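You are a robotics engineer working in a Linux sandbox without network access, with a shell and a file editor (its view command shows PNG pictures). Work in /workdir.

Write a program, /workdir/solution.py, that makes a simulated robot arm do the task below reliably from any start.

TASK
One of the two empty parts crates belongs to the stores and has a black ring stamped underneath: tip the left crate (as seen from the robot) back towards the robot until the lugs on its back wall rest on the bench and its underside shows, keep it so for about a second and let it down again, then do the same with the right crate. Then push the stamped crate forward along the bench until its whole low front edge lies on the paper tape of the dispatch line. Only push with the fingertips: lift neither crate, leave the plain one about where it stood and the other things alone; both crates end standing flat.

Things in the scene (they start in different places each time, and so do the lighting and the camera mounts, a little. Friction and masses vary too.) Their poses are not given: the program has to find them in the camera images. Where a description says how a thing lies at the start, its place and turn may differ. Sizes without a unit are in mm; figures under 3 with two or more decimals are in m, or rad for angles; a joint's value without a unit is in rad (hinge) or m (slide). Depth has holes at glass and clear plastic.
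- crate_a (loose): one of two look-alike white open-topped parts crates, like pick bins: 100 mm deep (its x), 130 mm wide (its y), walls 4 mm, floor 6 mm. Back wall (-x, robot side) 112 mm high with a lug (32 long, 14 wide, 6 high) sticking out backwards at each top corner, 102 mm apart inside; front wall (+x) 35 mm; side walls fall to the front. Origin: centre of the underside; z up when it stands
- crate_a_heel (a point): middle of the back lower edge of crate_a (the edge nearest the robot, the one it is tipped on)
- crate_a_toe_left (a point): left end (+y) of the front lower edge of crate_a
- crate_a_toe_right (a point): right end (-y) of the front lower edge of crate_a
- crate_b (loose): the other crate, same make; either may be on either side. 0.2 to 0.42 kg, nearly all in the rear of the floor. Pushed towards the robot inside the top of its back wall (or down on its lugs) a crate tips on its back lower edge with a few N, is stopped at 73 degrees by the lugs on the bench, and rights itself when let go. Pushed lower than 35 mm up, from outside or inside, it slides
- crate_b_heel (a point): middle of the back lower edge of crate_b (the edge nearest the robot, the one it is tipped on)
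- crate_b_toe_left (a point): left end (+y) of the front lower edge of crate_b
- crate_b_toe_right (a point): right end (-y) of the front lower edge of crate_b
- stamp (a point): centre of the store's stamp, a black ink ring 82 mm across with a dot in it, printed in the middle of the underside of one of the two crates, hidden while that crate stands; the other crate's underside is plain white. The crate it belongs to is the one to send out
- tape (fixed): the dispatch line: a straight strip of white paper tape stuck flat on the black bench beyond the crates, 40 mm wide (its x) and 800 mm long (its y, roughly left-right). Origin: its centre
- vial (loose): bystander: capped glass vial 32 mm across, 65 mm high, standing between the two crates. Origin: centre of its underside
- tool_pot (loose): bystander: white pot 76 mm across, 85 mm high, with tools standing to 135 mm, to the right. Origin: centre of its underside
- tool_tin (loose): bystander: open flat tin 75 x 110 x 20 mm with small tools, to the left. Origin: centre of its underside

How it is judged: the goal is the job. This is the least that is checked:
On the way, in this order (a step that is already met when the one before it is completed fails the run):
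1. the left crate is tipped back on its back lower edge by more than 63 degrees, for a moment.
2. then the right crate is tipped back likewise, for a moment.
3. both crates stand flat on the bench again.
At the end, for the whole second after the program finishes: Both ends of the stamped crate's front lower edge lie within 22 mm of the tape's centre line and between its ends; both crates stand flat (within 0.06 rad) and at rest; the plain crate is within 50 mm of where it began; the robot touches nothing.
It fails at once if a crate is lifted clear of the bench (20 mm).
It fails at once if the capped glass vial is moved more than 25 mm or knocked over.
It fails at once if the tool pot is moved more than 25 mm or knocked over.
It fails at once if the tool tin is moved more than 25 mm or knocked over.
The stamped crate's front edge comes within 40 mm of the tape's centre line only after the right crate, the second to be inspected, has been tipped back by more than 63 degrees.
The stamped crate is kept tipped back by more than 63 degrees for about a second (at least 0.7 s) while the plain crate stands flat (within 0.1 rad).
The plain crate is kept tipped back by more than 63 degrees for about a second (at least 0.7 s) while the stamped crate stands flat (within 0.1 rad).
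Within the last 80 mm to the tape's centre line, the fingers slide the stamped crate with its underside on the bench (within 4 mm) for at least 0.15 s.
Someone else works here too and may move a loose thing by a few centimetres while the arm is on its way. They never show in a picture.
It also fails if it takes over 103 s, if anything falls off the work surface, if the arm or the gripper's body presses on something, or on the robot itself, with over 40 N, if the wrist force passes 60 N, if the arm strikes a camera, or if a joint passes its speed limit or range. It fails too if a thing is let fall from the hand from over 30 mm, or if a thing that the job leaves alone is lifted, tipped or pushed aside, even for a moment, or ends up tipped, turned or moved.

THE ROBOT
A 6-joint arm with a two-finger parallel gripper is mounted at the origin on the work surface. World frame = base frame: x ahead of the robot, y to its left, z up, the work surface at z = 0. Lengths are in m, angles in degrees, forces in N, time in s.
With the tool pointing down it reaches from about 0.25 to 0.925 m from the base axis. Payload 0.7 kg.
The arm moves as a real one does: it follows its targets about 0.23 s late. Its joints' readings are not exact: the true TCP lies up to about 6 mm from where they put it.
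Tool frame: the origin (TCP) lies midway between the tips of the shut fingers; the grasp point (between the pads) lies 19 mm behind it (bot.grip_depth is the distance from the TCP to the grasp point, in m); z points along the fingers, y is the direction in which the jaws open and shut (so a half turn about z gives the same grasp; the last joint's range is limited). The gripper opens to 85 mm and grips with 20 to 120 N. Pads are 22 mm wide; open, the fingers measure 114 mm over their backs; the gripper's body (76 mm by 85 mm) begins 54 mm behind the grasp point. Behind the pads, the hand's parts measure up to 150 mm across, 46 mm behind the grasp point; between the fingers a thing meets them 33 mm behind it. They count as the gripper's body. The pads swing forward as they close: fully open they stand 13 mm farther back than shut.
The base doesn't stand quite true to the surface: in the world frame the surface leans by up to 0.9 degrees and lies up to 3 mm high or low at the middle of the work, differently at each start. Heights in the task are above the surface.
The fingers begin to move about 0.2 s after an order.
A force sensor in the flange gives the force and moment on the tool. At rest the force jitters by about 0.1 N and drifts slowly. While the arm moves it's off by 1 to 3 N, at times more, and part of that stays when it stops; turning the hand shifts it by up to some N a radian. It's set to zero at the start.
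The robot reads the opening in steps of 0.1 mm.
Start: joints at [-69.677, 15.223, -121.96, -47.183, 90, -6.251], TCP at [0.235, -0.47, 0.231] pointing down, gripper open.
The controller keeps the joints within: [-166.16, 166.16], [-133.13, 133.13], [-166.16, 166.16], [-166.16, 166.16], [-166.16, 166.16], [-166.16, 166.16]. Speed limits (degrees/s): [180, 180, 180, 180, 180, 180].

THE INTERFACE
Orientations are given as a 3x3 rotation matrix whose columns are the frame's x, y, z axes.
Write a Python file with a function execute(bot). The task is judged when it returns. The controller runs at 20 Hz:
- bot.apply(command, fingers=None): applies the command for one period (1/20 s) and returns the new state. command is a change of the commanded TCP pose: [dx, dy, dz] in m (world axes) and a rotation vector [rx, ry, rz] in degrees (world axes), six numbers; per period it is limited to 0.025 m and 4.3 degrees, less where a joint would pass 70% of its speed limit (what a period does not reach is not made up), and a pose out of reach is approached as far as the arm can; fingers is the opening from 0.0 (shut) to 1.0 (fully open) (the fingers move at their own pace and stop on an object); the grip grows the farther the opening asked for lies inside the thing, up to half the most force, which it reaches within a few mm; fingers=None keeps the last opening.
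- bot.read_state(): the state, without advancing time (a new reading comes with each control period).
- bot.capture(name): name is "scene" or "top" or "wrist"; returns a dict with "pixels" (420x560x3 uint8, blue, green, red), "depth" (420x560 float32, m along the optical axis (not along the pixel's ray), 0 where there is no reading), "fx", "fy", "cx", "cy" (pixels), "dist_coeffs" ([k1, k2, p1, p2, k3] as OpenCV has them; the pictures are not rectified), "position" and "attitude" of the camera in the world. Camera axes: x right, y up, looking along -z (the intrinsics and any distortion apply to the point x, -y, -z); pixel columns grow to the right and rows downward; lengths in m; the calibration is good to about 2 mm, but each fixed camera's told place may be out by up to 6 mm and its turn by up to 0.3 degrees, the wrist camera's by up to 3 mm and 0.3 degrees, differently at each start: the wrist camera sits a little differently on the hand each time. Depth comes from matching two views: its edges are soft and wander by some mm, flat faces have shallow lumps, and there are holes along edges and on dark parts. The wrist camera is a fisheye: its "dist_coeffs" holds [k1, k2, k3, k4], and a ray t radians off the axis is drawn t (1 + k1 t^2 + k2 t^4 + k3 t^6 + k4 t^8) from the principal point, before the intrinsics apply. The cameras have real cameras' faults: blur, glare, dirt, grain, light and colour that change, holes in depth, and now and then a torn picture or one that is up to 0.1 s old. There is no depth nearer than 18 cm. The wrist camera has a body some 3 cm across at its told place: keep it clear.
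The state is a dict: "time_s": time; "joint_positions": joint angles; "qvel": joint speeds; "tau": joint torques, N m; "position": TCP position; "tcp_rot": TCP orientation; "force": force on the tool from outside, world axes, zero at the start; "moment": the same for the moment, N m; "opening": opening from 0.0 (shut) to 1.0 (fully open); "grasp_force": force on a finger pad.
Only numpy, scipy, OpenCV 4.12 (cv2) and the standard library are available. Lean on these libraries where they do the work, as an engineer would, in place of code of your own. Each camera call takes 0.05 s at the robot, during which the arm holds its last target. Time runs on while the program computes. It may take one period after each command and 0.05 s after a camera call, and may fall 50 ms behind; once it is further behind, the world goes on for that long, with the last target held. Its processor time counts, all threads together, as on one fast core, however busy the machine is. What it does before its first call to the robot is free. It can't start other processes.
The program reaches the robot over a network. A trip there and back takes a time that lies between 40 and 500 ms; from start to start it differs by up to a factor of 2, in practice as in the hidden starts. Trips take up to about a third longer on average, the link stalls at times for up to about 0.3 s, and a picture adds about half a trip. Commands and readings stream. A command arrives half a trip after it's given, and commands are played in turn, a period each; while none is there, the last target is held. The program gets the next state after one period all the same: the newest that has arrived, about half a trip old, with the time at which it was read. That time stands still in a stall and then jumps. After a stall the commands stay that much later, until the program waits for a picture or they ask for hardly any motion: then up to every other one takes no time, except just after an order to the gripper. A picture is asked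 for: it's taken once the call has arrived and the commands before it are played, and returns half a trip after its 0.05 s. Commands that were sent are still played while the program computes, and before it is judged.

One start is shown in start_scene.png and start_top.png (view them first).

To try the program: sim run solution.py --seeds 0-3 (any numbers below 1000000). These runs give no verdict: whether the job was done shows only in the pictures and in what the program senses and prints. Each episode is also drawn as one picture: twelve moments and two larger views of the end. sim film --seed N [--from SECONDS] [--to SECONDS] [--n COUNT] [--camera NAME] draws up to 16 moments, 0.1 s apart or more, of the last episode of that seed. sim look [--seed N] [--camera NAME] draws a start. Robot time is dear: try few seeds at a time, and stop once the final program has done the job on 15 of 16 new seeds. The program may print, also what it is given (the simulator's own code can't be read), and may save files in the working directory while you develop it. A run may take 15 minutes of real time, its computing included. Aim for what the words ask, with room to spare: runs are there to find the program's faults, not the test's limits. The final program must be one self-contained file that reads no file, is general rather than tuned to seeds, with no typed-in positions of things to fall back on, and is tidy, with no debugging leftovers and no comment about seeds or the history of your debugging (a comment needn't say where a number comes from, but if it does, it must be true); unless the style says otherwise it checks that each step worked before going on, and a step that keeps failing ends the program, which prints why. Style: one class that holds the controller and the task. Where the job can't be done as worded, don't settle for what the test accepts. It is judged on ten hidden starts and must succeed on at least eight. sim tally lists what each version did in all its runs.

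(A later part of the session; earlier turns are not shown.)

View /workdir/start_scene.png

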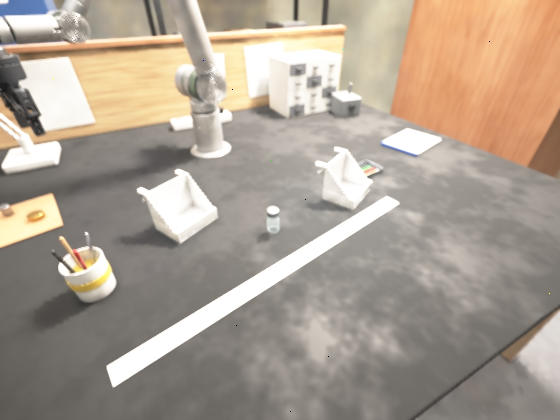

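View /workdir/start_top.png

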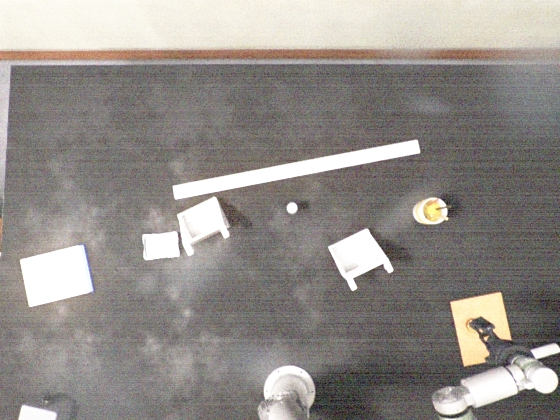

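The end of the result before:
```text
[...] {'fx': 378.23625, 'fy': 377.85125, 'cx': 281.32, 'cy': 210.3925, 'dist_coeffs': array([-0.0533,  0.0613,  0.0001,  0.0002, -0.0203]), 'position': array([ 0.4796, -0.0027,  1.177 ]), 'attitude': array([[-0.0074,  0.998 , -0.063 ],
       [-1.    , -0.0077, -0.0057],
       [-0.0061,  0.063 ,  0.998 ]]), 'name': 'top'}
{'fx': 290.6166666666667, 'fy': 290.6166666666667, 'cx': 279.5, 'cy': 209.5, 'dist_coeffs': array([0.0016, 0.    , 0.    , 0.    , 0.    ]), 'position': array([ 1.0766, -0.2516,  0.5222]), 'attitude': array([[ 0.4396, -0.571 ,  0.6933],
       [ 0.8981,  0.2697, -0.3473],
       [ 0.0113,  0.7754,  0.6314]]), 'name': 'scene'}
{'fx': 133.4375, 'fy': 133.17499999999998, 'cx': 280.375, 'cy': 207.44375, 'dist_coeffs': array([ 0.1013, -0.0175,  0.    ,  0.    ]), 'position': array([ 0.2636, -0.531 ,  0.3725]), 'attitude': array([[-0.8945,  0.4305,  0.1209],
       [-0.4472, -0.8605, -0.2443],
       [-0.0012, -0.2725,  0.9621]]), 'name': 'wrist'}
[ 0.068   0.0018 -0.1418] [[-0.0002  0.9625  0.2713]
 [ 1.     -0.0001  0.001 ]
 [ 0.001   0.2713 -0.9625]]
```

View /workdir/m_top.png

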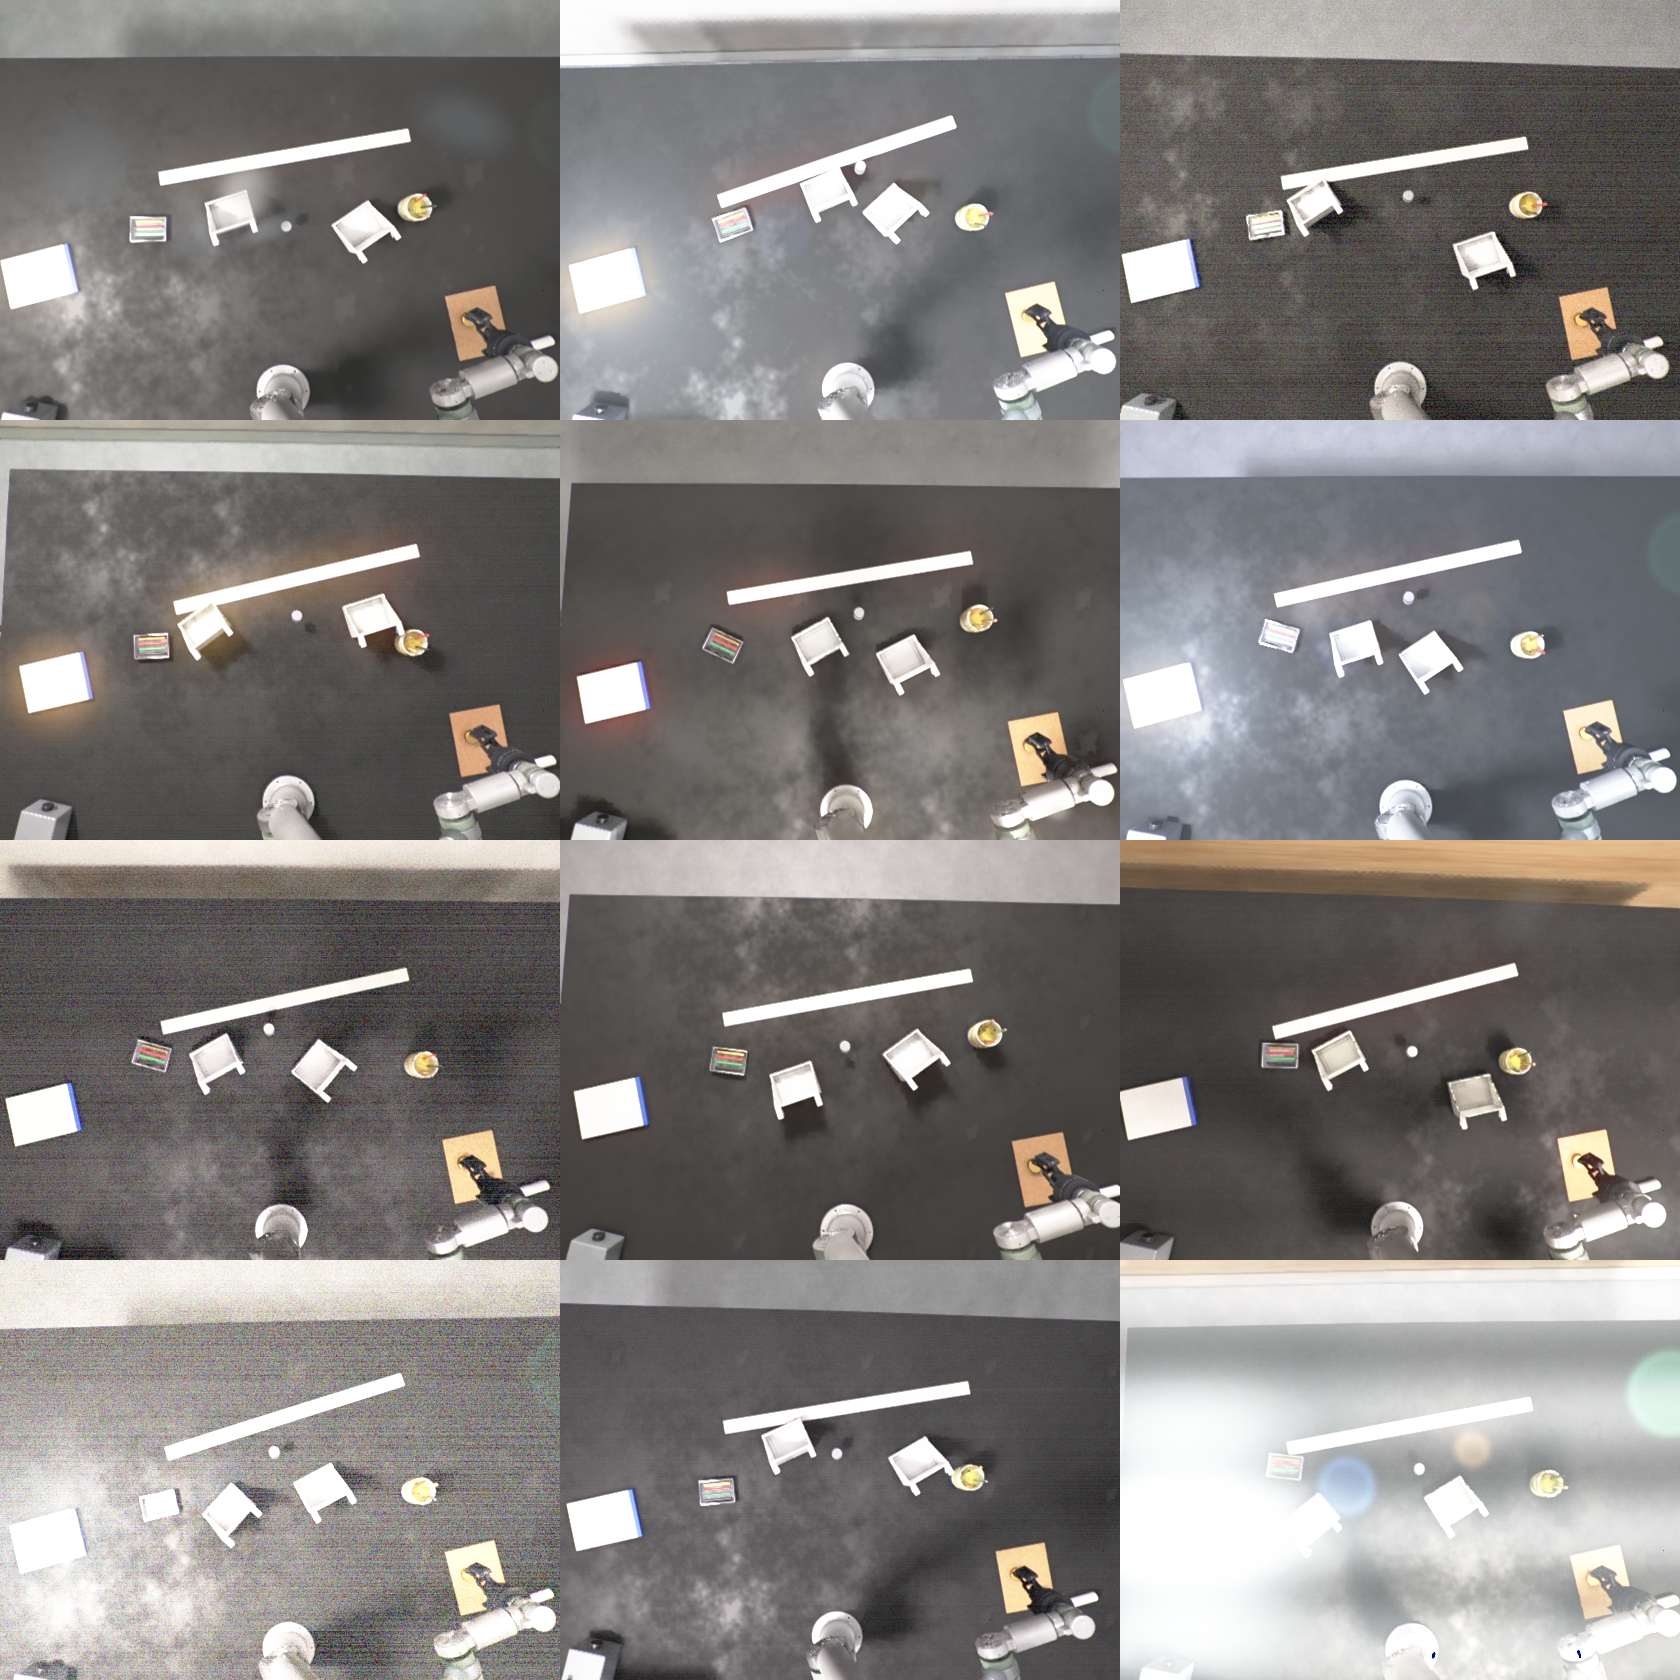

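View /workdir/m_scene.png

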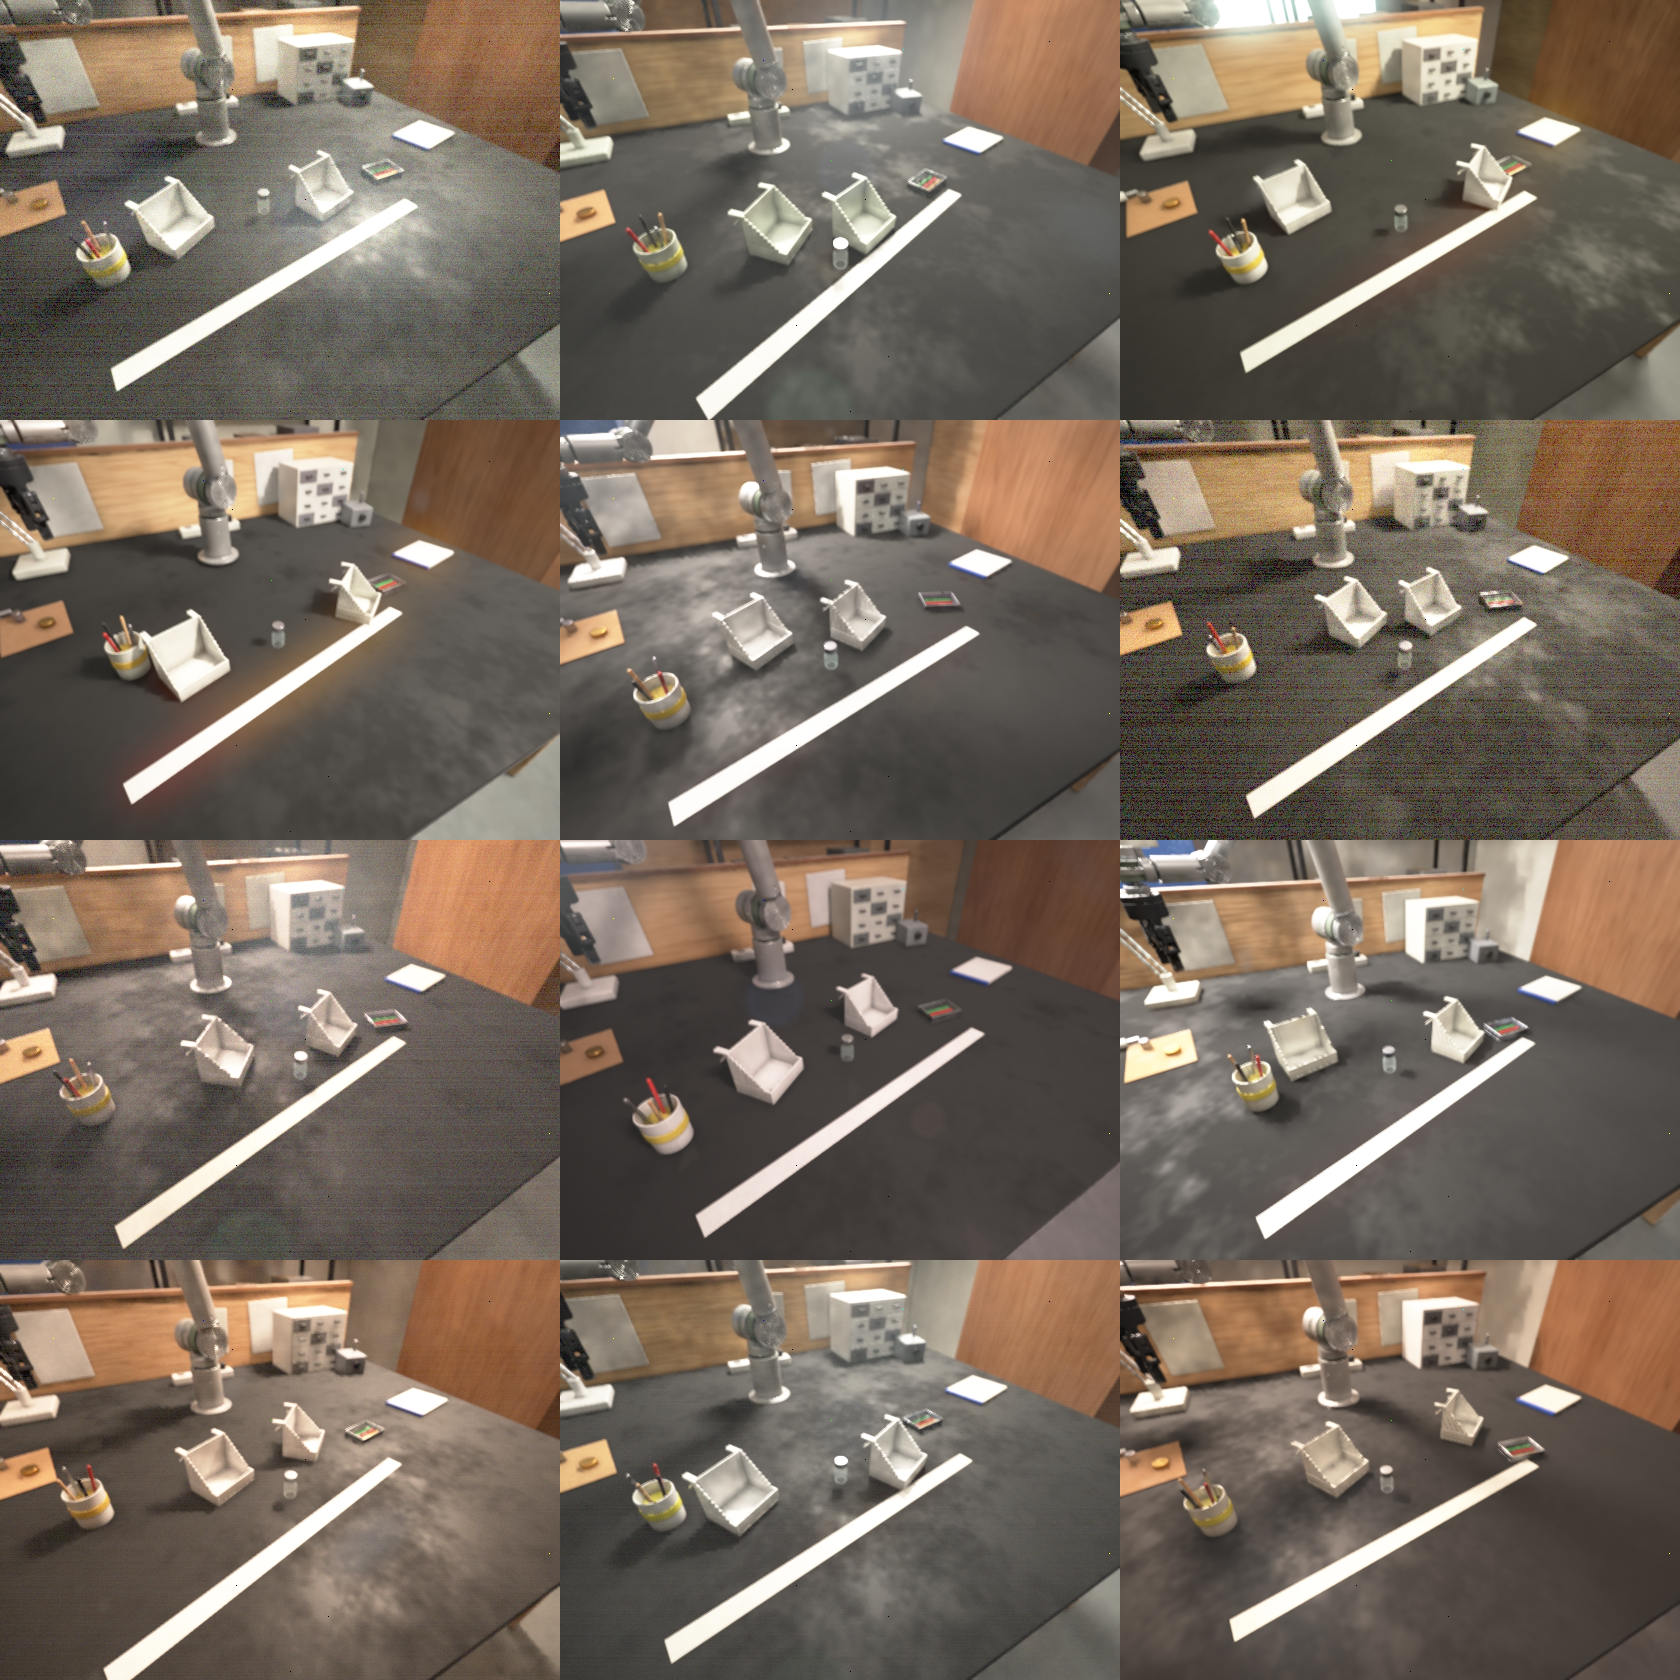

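```bash
cd /workdir; cat > v2.py <<'E'
import pickle,cv2,numpy as np
np.set_printoptions(precision=4,suppress=True)
def cloud(c):
    u,v=np.meshgrid(np.arange(560.),np.arange(420.))
    K=np.array([[c['fx'],0,c['cx']],[0,c['fy'],c['cy']],[0,0,1]])
    n=cv2.undistortPoints(np.stack([u,v],-1).reshape(-1,1,2),K,np.array(c['dist_coeffs'])).reshape(420,560,2)
    r=np.dstack([n[...,0],-n[...,1],-np.ones((420,560))])
    return (r*c['depth'][...,None])@np.array(c['attitude']).T+c['position']
rows=[]
for s in (0,3,9,11):
    d=pickle.load(open(f'data/s{s}.pkl','rb')); row=[]
    for k in (0,1):
        c=d['caps'][k];P=cloud(c)
        m=(c['depth']>0)&(P[...,0]>.25)&(P[...,0]<.9)&(abs(P[...,1])<.5)&(abs(P[...,2])<.025)
        Q=P[m];A=np.c_[Q[:,:2],np.ones(len(Q))]
        w=np.linalg.lstsq(A,Q[:,2],rcond=None)[0]; print(s,k,w,(A@w-Q[:,2]).std(),(c['depth']>0).mean(), np.median(abs(c['depth']-d['caps'][k+2]['depth'])[m]))
        h=P[...,2]-P[...,:2]@w[:2]-w[2]
        im=cv2.applyColorMap(np.clip((h+.02)/.15*255,0,255).astype('u1'),cv2.COLORMAP_TURBO); im[c['depth']==0]=0
        sl=(slice(120,290),slice(120,460)) if k==0 else (slice(130,300),slice(70,410))
        row.append(cv2.resize(im[sl],None,fx=2.7,fy=2.7,interpolation=0))
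    rows.append(np.hstack(row))
cv2.imwrite('m.png',np.vstack(rows))
E
python3 v2.py
```

View /workdir/m.png

```text
0 0 [-0.0023  0.0099  0.0042] 0.0039910809938294035 0.965922619047619 0.0027199984
0 1 [-0.0072  0.012   0.0127] 0.0024257437364693588 0.9432227891156463 0.00144279
3 0 [ 0.0147  0.0015 -0.0068] 0.004040575320067379 0.9628103741496599 0.0027923584
3 1 [ 0.0135  0.0032 -0.0106] 0.003664671386734075 0.9380527210884354 0.0014718771
9 0 [-0.0113 -0.0052  0.0085] 0.0039157076835064615 0.9599829931972789 0.002779603
9 1 [-0.0121 -0.0006  0.0088] 0.002664395163294849 0.9363095238095238 0.001396656
11 0 [-0.0001 -0.0055  0.0009] 0.0040701840654147085 0.9590901360544217 0.0028162003
11 1 [-0.0011 -0.0047 -0.0015] 0.00319949627342557 0.9386437074829932 0.0014185607
```

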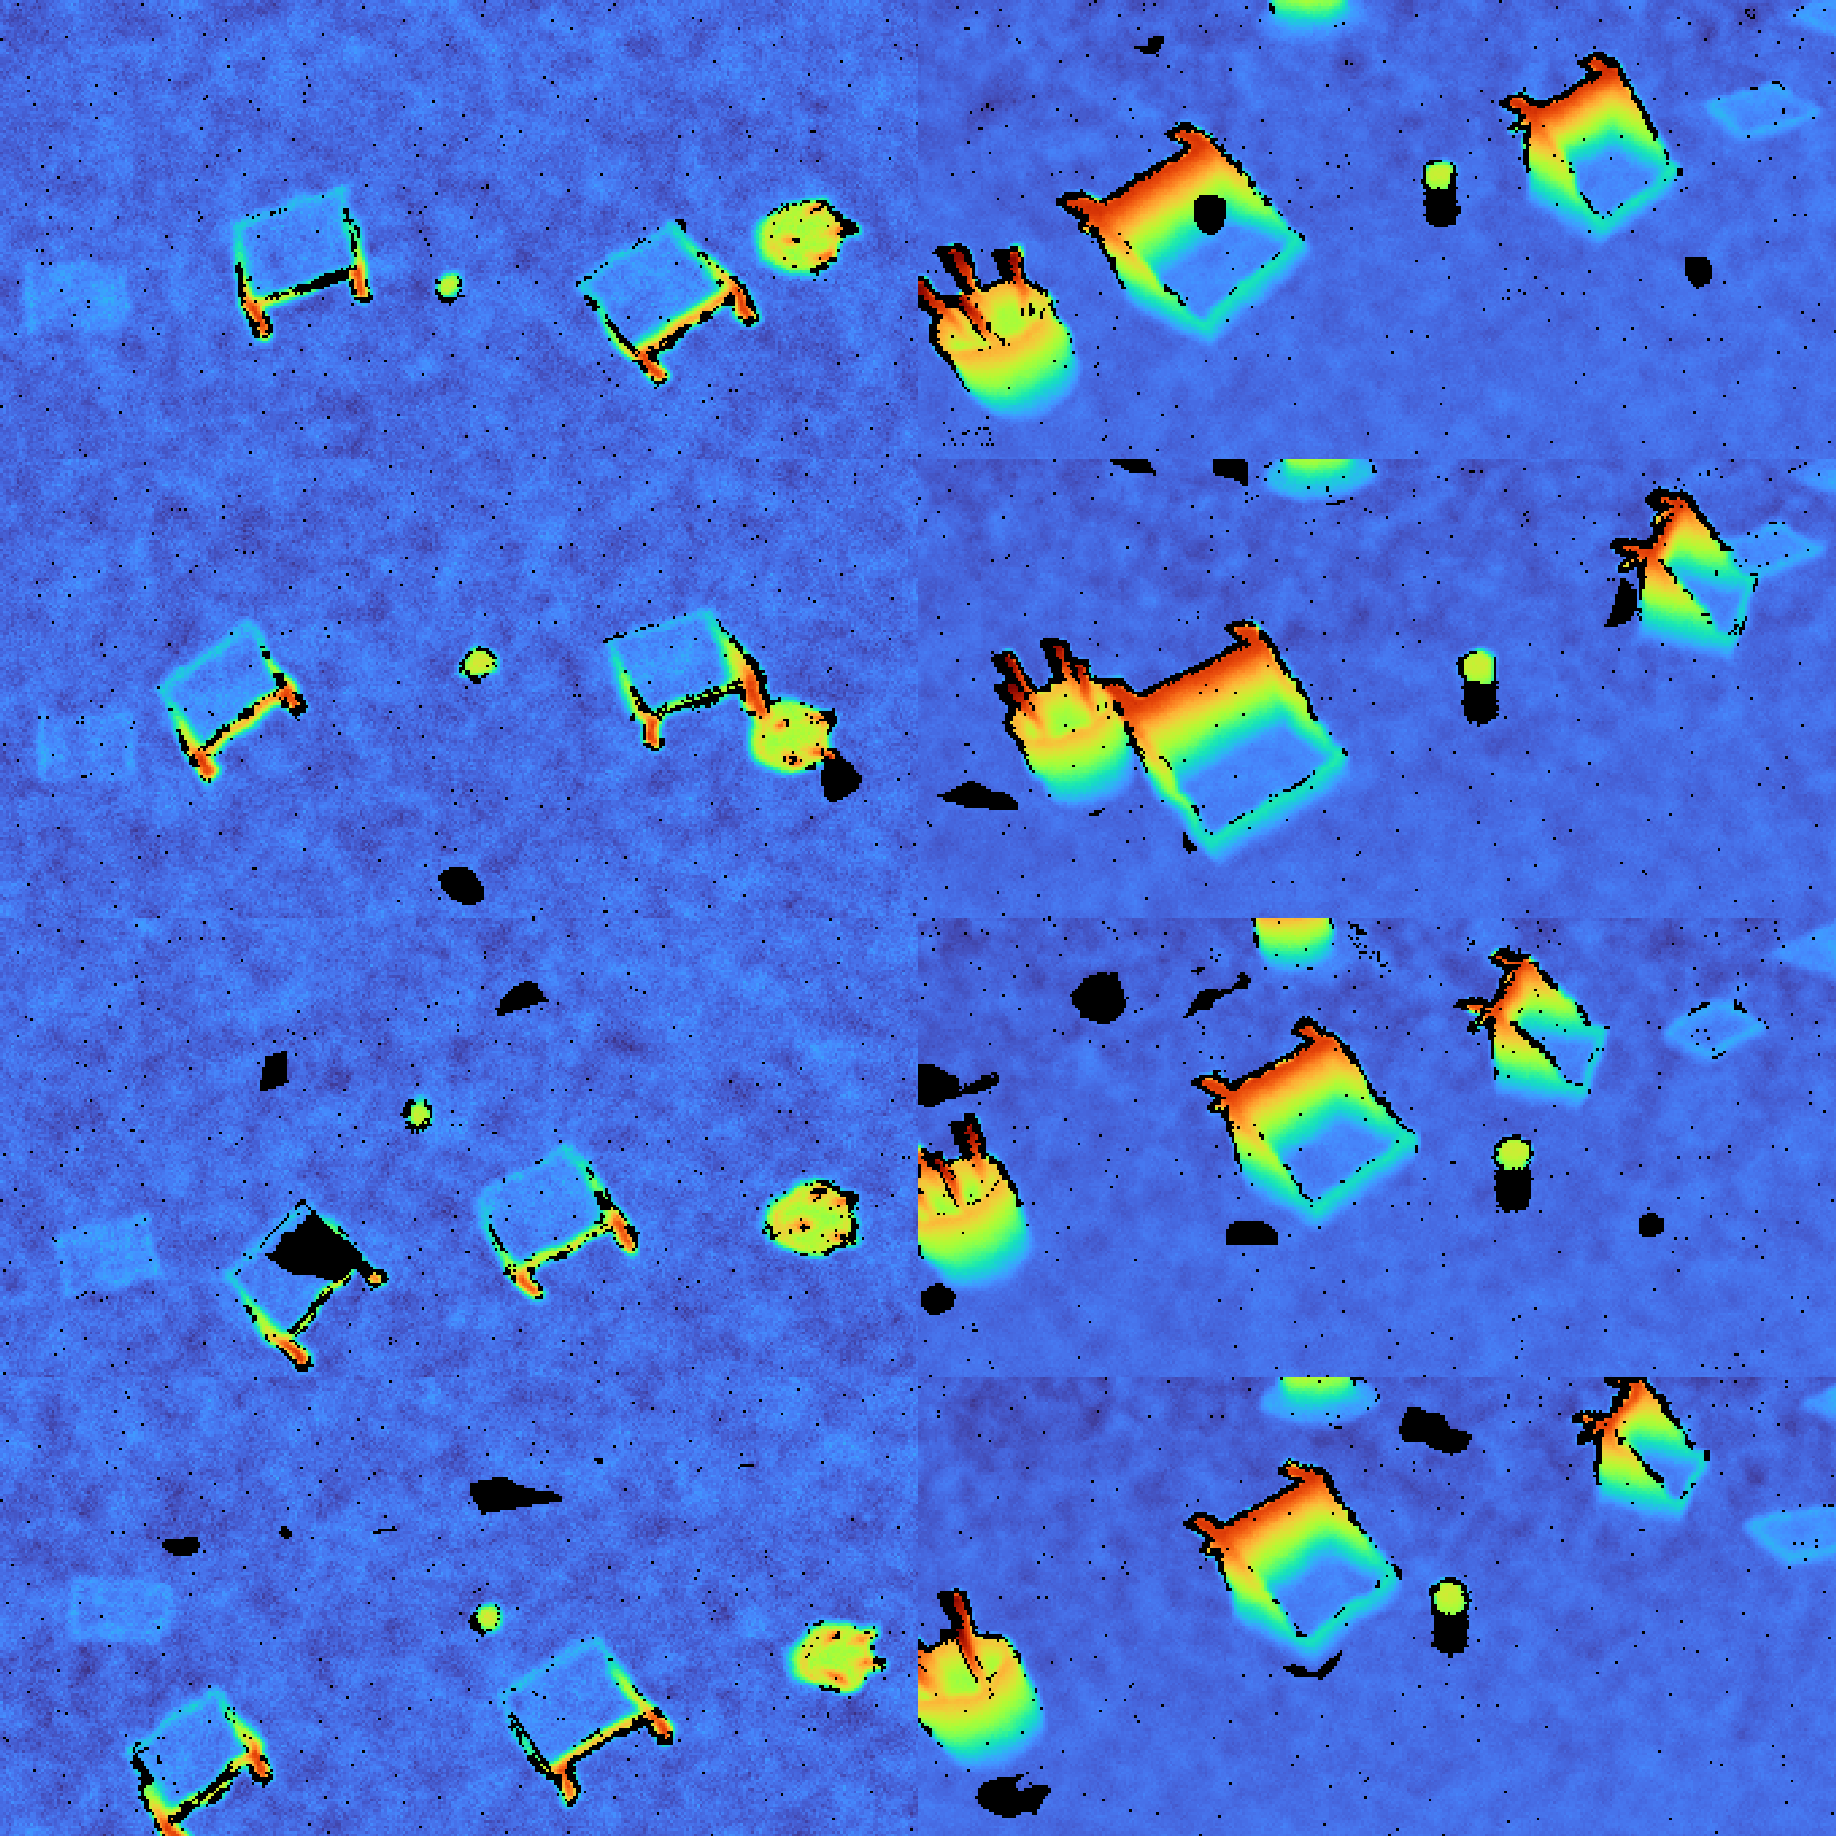

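```bash
cd /workdir; cat > per.py <<'E'
import cv2, numpy as np
from types import SimpleNamespace
from scipy.spatial import cKDTree
from scipy.spatial.transform import Rotation
cv2.setNumThreads(1)
DEPTH,WIDTH,WALL,FLOOR,BACK,FRONT=.1,.13,.004,.006,.112,.035
LUG=(.032,.014,.006)
class P:
    def __init__(s):
        s.rays={}; s.model,s.normals=s.crate_model()
    @staticmethod
    def crate_model(step=.003):
        x,y=DEPTH/2,WIDTH/2
        boxes=[((-x,-y,0),(x,y,FLOOR)),((-x,-y,0),(-x+WALL,y,BACK)),((x-WALL,-y,0),(x,y,FRONT))]
        for lo,hi in ((-y,-y+WALL),(y-WALL,y)):
            e=np.linspace(-x,x,11)
            for a,b,h in zip(e,e[1:],np.linspace(BACK-.004,FRONT+.004,10)): boxes.append(((a,lo,0),(b,hi,h)))
        for lo,hi in ((-y,-y+LUG[1]),(y-LUG[1],y)): boxes.append(((-x-LUG[0],lo,BACK-LUG[2]),(-x,hi,BACK)))
        boxes=np.array(boxes); pts=[];nor=[]
        for lo,hi in boxes:
            n=np.ceil((hi-lo)/step).astype(int)
            cells=[lo[i]+(np.arange(n[i])+.5)*(hi[i]-lo[i])/n[i] for i in range(3)]
            for ax in range(3):
                for sign,at in((-1,lo),(1,hi)):
                    g=list(cells); g[ax]=[at[ax]]
                    p=np.stack(np.meshgrid(*g),-1).reshape(-1,3)
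                    pts.append(p); nor.append(np.tile(sign*np.eye(3)[ax],(len(p),1)))
        pts=np.vstack(pts);nor=np.vstack(nor); o=(pts+.0005*nor)[:,None]
        keep=~((o>boxes[:,0]-1e-6)&(o<boxes[:,1]+1e-6)).all(2).any(1)
        return pts[keep],nor[keep]
    def view(s,name,c):
        K=np.array([[c['fx'],0,c['cx']],[0,c['fy'],c['cy']],[0,0,1]]); dist=np.array(c['dist_coeffs'],float)
        d=c['depth']
        if name not in s.rays:
            px=np.stack(np.meshgrid(np.arange(d.shape[1]),np.arange(d.shape[0])),-1).reshape(-1,1,2).astype('f4')
            n=(cv2.fisheye if name=='wrist' else cv2).undistortPoints(px,K,dist).reshape(*d.shape,2)
            r=np.dstack([n[...,0],-n[...,1],-np.ones(d.shape,'f4')])
            s.rays[name]=r,np.hypot(n[...,0],n[...,1])<2.2
        r,ok=s.rays[name]; ok=ok&(d>0)
        R=np.array(c['attitude']); t=np.array(c['position'])
        p=(r[ok]*d[ok][:,None])@R.T+t
        inside=(p[:,0]>.2)&(np.hypot(p[:,0],p[:,1])<.95)&(abs(p[:,1])<.62)
        q=p[inside&(abs(p[:,2])<.03)][::7]; A=np.c_[q[:,:2],np.ones(len(q))]; m=np.ones(len(q),bool)
        for tol in(.012,.006,.005,.005):
            w=np.linalg.lstsq(A[m],q[m,2],rcond=None)[0]; m=abs(A@w-q[:,2])<tol
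        # level
        L=Rotation.from_rotvec([-w[1],w[0],0]).as_matrix(); piv=np.array([.55,0,0]); 
        org=piv+[0,0,w@[.55,0,1]]
        p=(p-org)@L.T+piv
        H=np.full(d.shape,np.nan,'f4');H[ok]=p[:,2]
        return SimpleNamespace(name=name,K=K,dist=dist,R=L@R,t=L@(t-org)+piv,H=H,img=c['pixels'],pts=p[inside&(p[:,2]>.009)&(p[:,2]<.14)],plane=w)
    @staticmethod
    def frame(pose,tilt=0.):
        Rz=Rotation.from_euler('z',pose[2]).as_matrix(); R=Rz@Rotation.from_euler('y',-tilt).as_matrix()
        heel=np.array([-DEPTH/2,0,0])
        return R,np.array([pose[0],pose[1],0])+(Rz-R)@heel
    def fit(s,v,pose,tilt=None,gates=(.025,.02,.015,.012,.009,.007,.006,.005,.005,.005)):
        x=np.r_[pose,tilt or 0.]; n=3 if tilt is None else 4
        R,t=s.frame(x,x[3]); eye=(v.t-t)@R
        face=((eye-s.model)*s.normals).sum(1)>0
        M,N=s.model[face],s.normals[face]; tree=cKDTree(M)
        l=(v.pts-t)@R
        p=v.pts[(abs(l-[-.016,0,.056])<[.095,.095,.08]).all(1)]
        p=p[::len(p)//1500+1]
        for g in gates:
            R,t=s.frame(x,x[3]); l=(p-t)@R
            d,i=tree.query(l,distance_upper_bound=g); m=np.isfinite(d)
            if m.sum()<40: return x[:n],0,0
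            nw=N[i[m]]@R.T; e=((l[m]-M[i[m]])*N[i[m]]).sum(1)
            heel=t-R[:,0]*DEPTH/2
            J=np.c_[nw[:,:2],np.cross(p[m]-[x[0],x[1],0],nw)[:,2],np.cross(p[m]-heel,nw)@-R[:,1]][:,:n]
            w=(1-(d[m]/g)**2)
            x[:n]+=np.linalg.solve((J.T*w)@J+np.diag([1,1,.003,.003][:n]),J.T@(w*e))
        return x[:n],m.sum(),m.mean()
    def search(s,views):
        cell=.005; lo=np.array([.1,-.72]); shape=(190,288); bands=[.02,.045,.08,.118]
        def raster(p,lo,shape):
            return np.histogramdd(p,[lo[0]+cell*np.arange(shape[0]+1),lo[1]+cell*np.arange(shape[1]+1),bands])[0].clip(0,1).astype('f4')
        occ=raster(np.vstack([v.pts for v in views]),lo,shape)
        yaws=np.radians(np.arange(-80,81,8)); sc=[]
        for a in yaws:
            T=raster(s.model@s.frame([0,0,a])[0].T,np.array([-.11,-.11]),(44,44))
            T=cv2.GaussianBlur(T,(0,0),.8)-cv2.GaussianBlur(T,(0,0),4)
            sc.append(cv2.matchTemplate(occ,T,cv2.TM_CCORR))
        sc=np.array(sc); out=[]
        for _ in range(3):
            k,i,j=np.unravel_index(sc.argmax(),sc.shape)
            out.append((np.r_[lo+.11+cell*np.array([i,j]),yaws[k]],sc[k,i,j]))
            sc[:,max(i-20,0):i+21,max(j-20,0):j+21]=0
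        return out
    def project(s,v,p):
        l=((p.reshape(-1,3)-v.t)@v.R)*[1,-1,-1]
        if v.name=='wrist': u=cv2.fisheye.distortPoints((l[:,:2]/l[:,2:])[None],v.K,v.dist)
        else:
            n=l[:,:2]/l[:,2:]; r2=(n*n).sum(1,keepdims=True);k=v.dist
            u=n*(1+k[0]*r2+k[1]*r2**2+k[4]*r2**3)*[v.K[0,0],v.K[1,1]]+v.K[:2,2]
        return u.reshape(*p.shape[:-1],2).astype('f4')
    def tape(s,v):
        cell=.003
        g=np.stack(np.meshgrid(np.arange(.3,1.,cell),np.arange(-.62,.62,cell),[0],indexing='ij'),-1)[:,:,0]
        uv=s.project(v,g)
        im=cv2.remap(cv2.GaussianBlur(v.img.min(2),(0,0),.8),uv,None,cv2.INTER_LINEAR,borderMode=cv2.BORDER_REPLICATE)
        raised=cv2.remap(v.H,uv,None,cv2.INTER_NEAREST)>.012
        ridge=cv2.morphologyEx(im,cv2.MORPH_TOPHAT,np.ones((25,1),'u1')); ridge[cv2.dilate(raised.astype('u1'),np.ones((5,5),'u1'))>0]=0
        m=(ridge>.5*np.percentile(ridge,98.5)).astype('u1')
        m=cv2.morphologyEx(m,cv2.MORPH_OPEN,np.ones((7,7),'u1'))
        n,lab,st,_=cv2.connectedComponentsWithStats(m)
        k=1+st[1:,cv2.CC_STAT_WIDTH].argmax(); p=g[lab==k][:,:2]
        dx,dy,cx,cy=cv2.fitLine(p.astype('f4'),cv2.DIST_L2,0,1e-3,1e-3).ravel()
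        d=np.array([dx,dy])*np.sign(dy); a=(p-[cx,cy])@d
        return np.r_[np.array([cx,cy])+d*(a.max()+a.min())/2,np.arctan2(-d[0],d[1])],np.ptp(a),len(p)*cell**2/np.ptp(a)
E
cat > t1.py <<'E'
import pickle,time
from per import *
np.set_printoptions(precision=3,suppress=True,linewidth=150)
s=P(); ims=[]
f=lambda x: np.r_[x[:2]*1000,np.degrees(x[2])].round(1)
for k in range(12):
    d=pickle.load(open(f'data/s{k}.pkl','rb')); t0=time.time()
    V=[s.view(c['name'],c) for c in d['caps'][:4]]; t1=time.time()
    cand=s.search(V[:2]); t2=time.time()
    print(k,[round(c[1]) for c in cand],round(t1-t0,2),round(t2-t1,2))
    tp=[s.tape(v) for v in V[:2]]
    print('  tape',[(f(t[0]),round(t[1],3),round(t[2],3)) for t in tp])
    T=tp[1][0]; n=np.array([np.cos(T[2]),np.sin(T[2])])
    im=np.zeros((400,600,3),'u1'); px=lambda p:np.c_[300-p[:,1]*600,(.87-p[:,0])*600].astype(int)
    for v,col in ((V[0],(255,120,0)),(V[1],(0,200,0))):
        u=px(v.pts); m=(u>=0).all(1)&(u[:,0]<600)&(u[:,1]<400); im[u[m,1],u[m,0]]=col
    R,t=s.frame(T); cv2.polylines(im,[px(np.array([[.02,.4,0],[.02,-.4,0],[-.02,-.4,0],[-.02,.4,0]])@R.T+t)],True,(255,255,255))
    for p,_ in sorted(cand[:2],key=lambda c:-c[0][1]):
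        r=[s.fit(v,p) for v in V]
        x=r[1][0]; R,t=s.frame(x); toes=np.array([[.05,.065,0],[.05,-.065,0]])@R.T+t
        cv2.polylines(im,[px(np.array([[.05,.065,0],[.05,-.065,0],[-.167,-.065,0],[-.167,.065,0]])@R.T+t)],True,(0,0,255))
        R,t=s.frame(x,np.radians(73)); e=V[1].t-t
        print('  ',f(x),'rep',f(r[3][0]-x),'top',f(r[0][0]-x),r[1][1],round(r[1][2],2),'toes',((T[:2]-toes[:,:2])@n*1000).round(),'dyaw',round(np.degrees(x[2]-T[2])),'vis',round(-R[:,2]@e/np.linalg.norm(e),2))
    ims.append(im)
cv2.imwrite('m.png',np.vstack([np.hstack(ims[i:i+3]) for i in (0,3,6,9)]))
E
python3 t1.py
```

View /workdir/m.png

```text
0 [151, 136, 52] 0.68 1.68
  tape [(array([725. ,  -7.9,   9.7]), np.float64(0.803), np.float64(0.043)), (array([ 740.5, -149. ,    9.8]), np.float64(0.523), np.float64(0.044))]
   [540.  157.7  17.6] rep [ 0.6 -0.  -0.6] top [ 9.3  2.  -0.7] 871 0.87 toes [105.  87.] dyaw 8 vis 0.32
   [ 494.4 -234.3   33.3] rep [-0.1  0.5  0.3] top [10.3 -0.6  0.5] 1233 0.89 toes [237. 185.] dyaw 24 vis 0.46
1 [153, 143, 43] 0.3 1.76
  tape [(array([ 783.7, -200.8,   18. ]), np.float64(0.321), np.float64(0.046)), (array([715.5,  20. ,  18. ]), np.float64(0.804), np.float64(0.043))]
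   [617.   55.8  23.3] rep [-0.1  0.6  0.6] top [-5.7  8.3  0.6] 1087 0.86 toes [39. 27.] dyaw 5 vis 0.26
   [ 554.  -139.8   41.2] rep [0.6 0.1 0.1] top [-5.6 11.   0.8] 1246 0.89 toes [183. 131.] dyaw 23 vis 0.29
2 [140, 136, 50] 0.49 1.58
  tape [(array([723.8, -77.8,  10.5]), np.float64(0.653), np.float64(0.043)), (array([714.2, -59.9,  10.4]), np.float64(0.688), np.float64(0.042))]
   [568.3 279.2  33.9] rep [ 0.7  0.6 -0.1] top [ 6.3 -0.7  1.6] 672 0.83 toes [62. 10.] dyaw 24 vis 0.05
   [ 417.6 -232.8   19.3] rep [0.  0.3 0.6] top [ 6.  -2.  -0.6] 1058 0.86 toes [284. 264.] dyaw 9 vis 0.6
3 [151, 141, 51] 0.44 1.71
  tape [(array([716.8, -81.6,  14.7]), np.float64(0.664), np.float64(0.044)), (array([711.9, -61.9,  14.8]), np.float64(0.692), np.float64(0.044))]
   [541.3 274.9  37.9] rep [-0.4 -0.3  0.2] top [ 2.5 -3.7  0.6] 583 0.77 toes [58.  7.] dyaw 23 vis 0.0
   [ 584.  -233.6   18.7] rep [ 0.1 -0.1  0.5] top [ 0.1 -4.8  0.8] 946 0.78 toes [122. 113.] dyaw 4 vis 0.5
4 [153, 149, 44] 0.41 1.57
  tape [(array([728.6,  -0.3,  10.1]), np.float64(0.805), np.float64(0.044)), (array([728.8,   2.5,  10.6]), np.float64(0.804), np.float64(0.044))]
   [518.9  97.2  30.2] rep [0.1 0.3 0.4] top [ 0.9 -0.7  1. ] 807 0.84 toes [164. 120.] dyaw 20 vis 0.26
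   [ 470.1 -166.7   27.5] rep [-0.2  0.   0.4] top [-0.7 -1.1 -0.1] 1140 0.87 toes [256. 219.] dyaw 17 vis 0.5
5 [156, 155, 52] 0.38 1.24
  tape [(array([726.1,  12.6,  11.9]), np.float64(0.803), np.float64(0.045)), (array([727.3,  12.9,  12.4]), np.float64(0.804), np.float64(0.043))]
   [504.9 146.6  17.3] rep [ 0.9 -0.3 -1.8] top [ 0.3  4.  -0.8] 810 0.86 toes [144. 133.] dyaw 5 vis 0.36
   [461.9 -68.2  31.7] rep [ 0.1 -0.1  0.6] top [-4.8  4.2  0.1] 960 0.88 toes [251. 208.] dyaw 19 vis 0.38
6 [156, 141, 44] 0.26 1.45
  tape [(array([714.5,  -7.5,  13.2]), np.float64(0.804), np.float64(0.044)), (array([716.8,  -3.3,  13.2]), np.float64(0.804), np.float64(0.043))]
   [530.1 205.2  29.8] rep [-0.6 -0.4  0.1] top [-3.1 -2.3 -0.5] 723 0.83 toes [105.  68.] dyaw 17 vis 0.16
   [ 510.6 -107.2   50.5] rep [0.4 0.3 0.7] top [-4.9 -3.2  2.4] 1000 0.87 toes [224. 145.] dyaw 37 vis 0.18
7 [162, 135, 45] 0.53 1.27
  tape [(array([718.1,  14.5,  11.8]), np.float64(0.8), np.float64(0.044)), (array([718.9,  17.9,  11.5]), np.float64(0.801), np.float64(0.042))]
   [442.6 167.6  19.9] rep [0.7 0.6 0.5] top [-0.5 -2.2  1.8] 766 0.84 toes [201. 182.] dyaw 8 vis 0.37
   [ 539.1 -177.1   37.9] rep [-0.1  0.1  0.2] top [ 0.8 -3.6 -0.3] 918 0.9 toes [199. 142.] dyaw 26 vis 0.36
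8 [150, 138, 51] 0.31 1.75
  tape [(array([708.7,  16.7,  16.3]), np.float64(0.804), np.float64(0.043)), (array([710.4,  21.4,  16.4]), np.float64(0.808), np.float64(0.044))]
   [531.  193.2  28.7] rep [-0.6  0.5 -0.2] top [-1.8 -2.3 -1.7] 753 0.87 toes [88. 61.] dyaw 12 vis 0.22
   [ 420.6 -219.8   13.9] rep [ 0.4 -0.4 -1. ] top [-0.7 -5.3 -0.5] 1058 0.88 toes [293. 299.] dyaw -3 vis 0.64
9 [152, 122, 47] 0.31 1.5
  tape [(array([736.3,  -7. ,  16.3]), np.float64(0.802), np.float64(0.047)), (array([722.8,   5.9,  16.5]), np.float64(0.775), np.float64(0.043))]
   [430.3 174.4  46.5] rep [0.8 0.4 0.3] top [11.5  1.7 -3.2] 1099 0.82 toes [222. 157.] dyaw 30 vis 0.05
   [ 493.9 -107.3   26.2] rep [-0.4 -0.1  0.8] top [ 8.1  1.2 -2.2] 1118 0.87 toes [213. 191.] dyaw 10 vis 0.46
10 [172, 137, 50] 0.33 1.44
  tape [(array([ 756.8, -137.4,   10.7]), np.float64(0.547), np.float64(0.043)), (array([733.1,  -5.7,  10.9]), np.float64(0.807), np.float64(0.042))]
   [613.1 178.   26. ] rep [-0.5  0.1  0.4] top [-0.8 -3.6 -1. ] 867 0.86 toes [52. 18.] dyaw 15 vis 0.16
   [ 563.  -224.5   31.9] rep [ 0.  -0.1 -0.2] top [-0.8 -3.8  0.1] 1041 0.86 toes [185. 139.] dyaw 21 vis 0.44
11 [163, 128, 42] 0.31 1.59
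  tape [(array([693.6,  -1.6,  10. ]), np.float64(0.803), np.float64(0.047)), (array([696.1,  -4. ,  10.1]), np.float64(0.798), np.float64(0.042))]
   [399.7 299.   39.7] rep [ 0.2  0.2 -0.6] top [-1.   4.4  1.3] 975 0.8 toes [227. 163.] dyaw 30 vis 0.07
   [ 454.3 -129.6   31.2] rep [ 0.5  0.4 -0.2] top [-1.4  3.7 -0.8] 1062 0.88 toes [237. 190.] dyaw 21 vis 0.44
```

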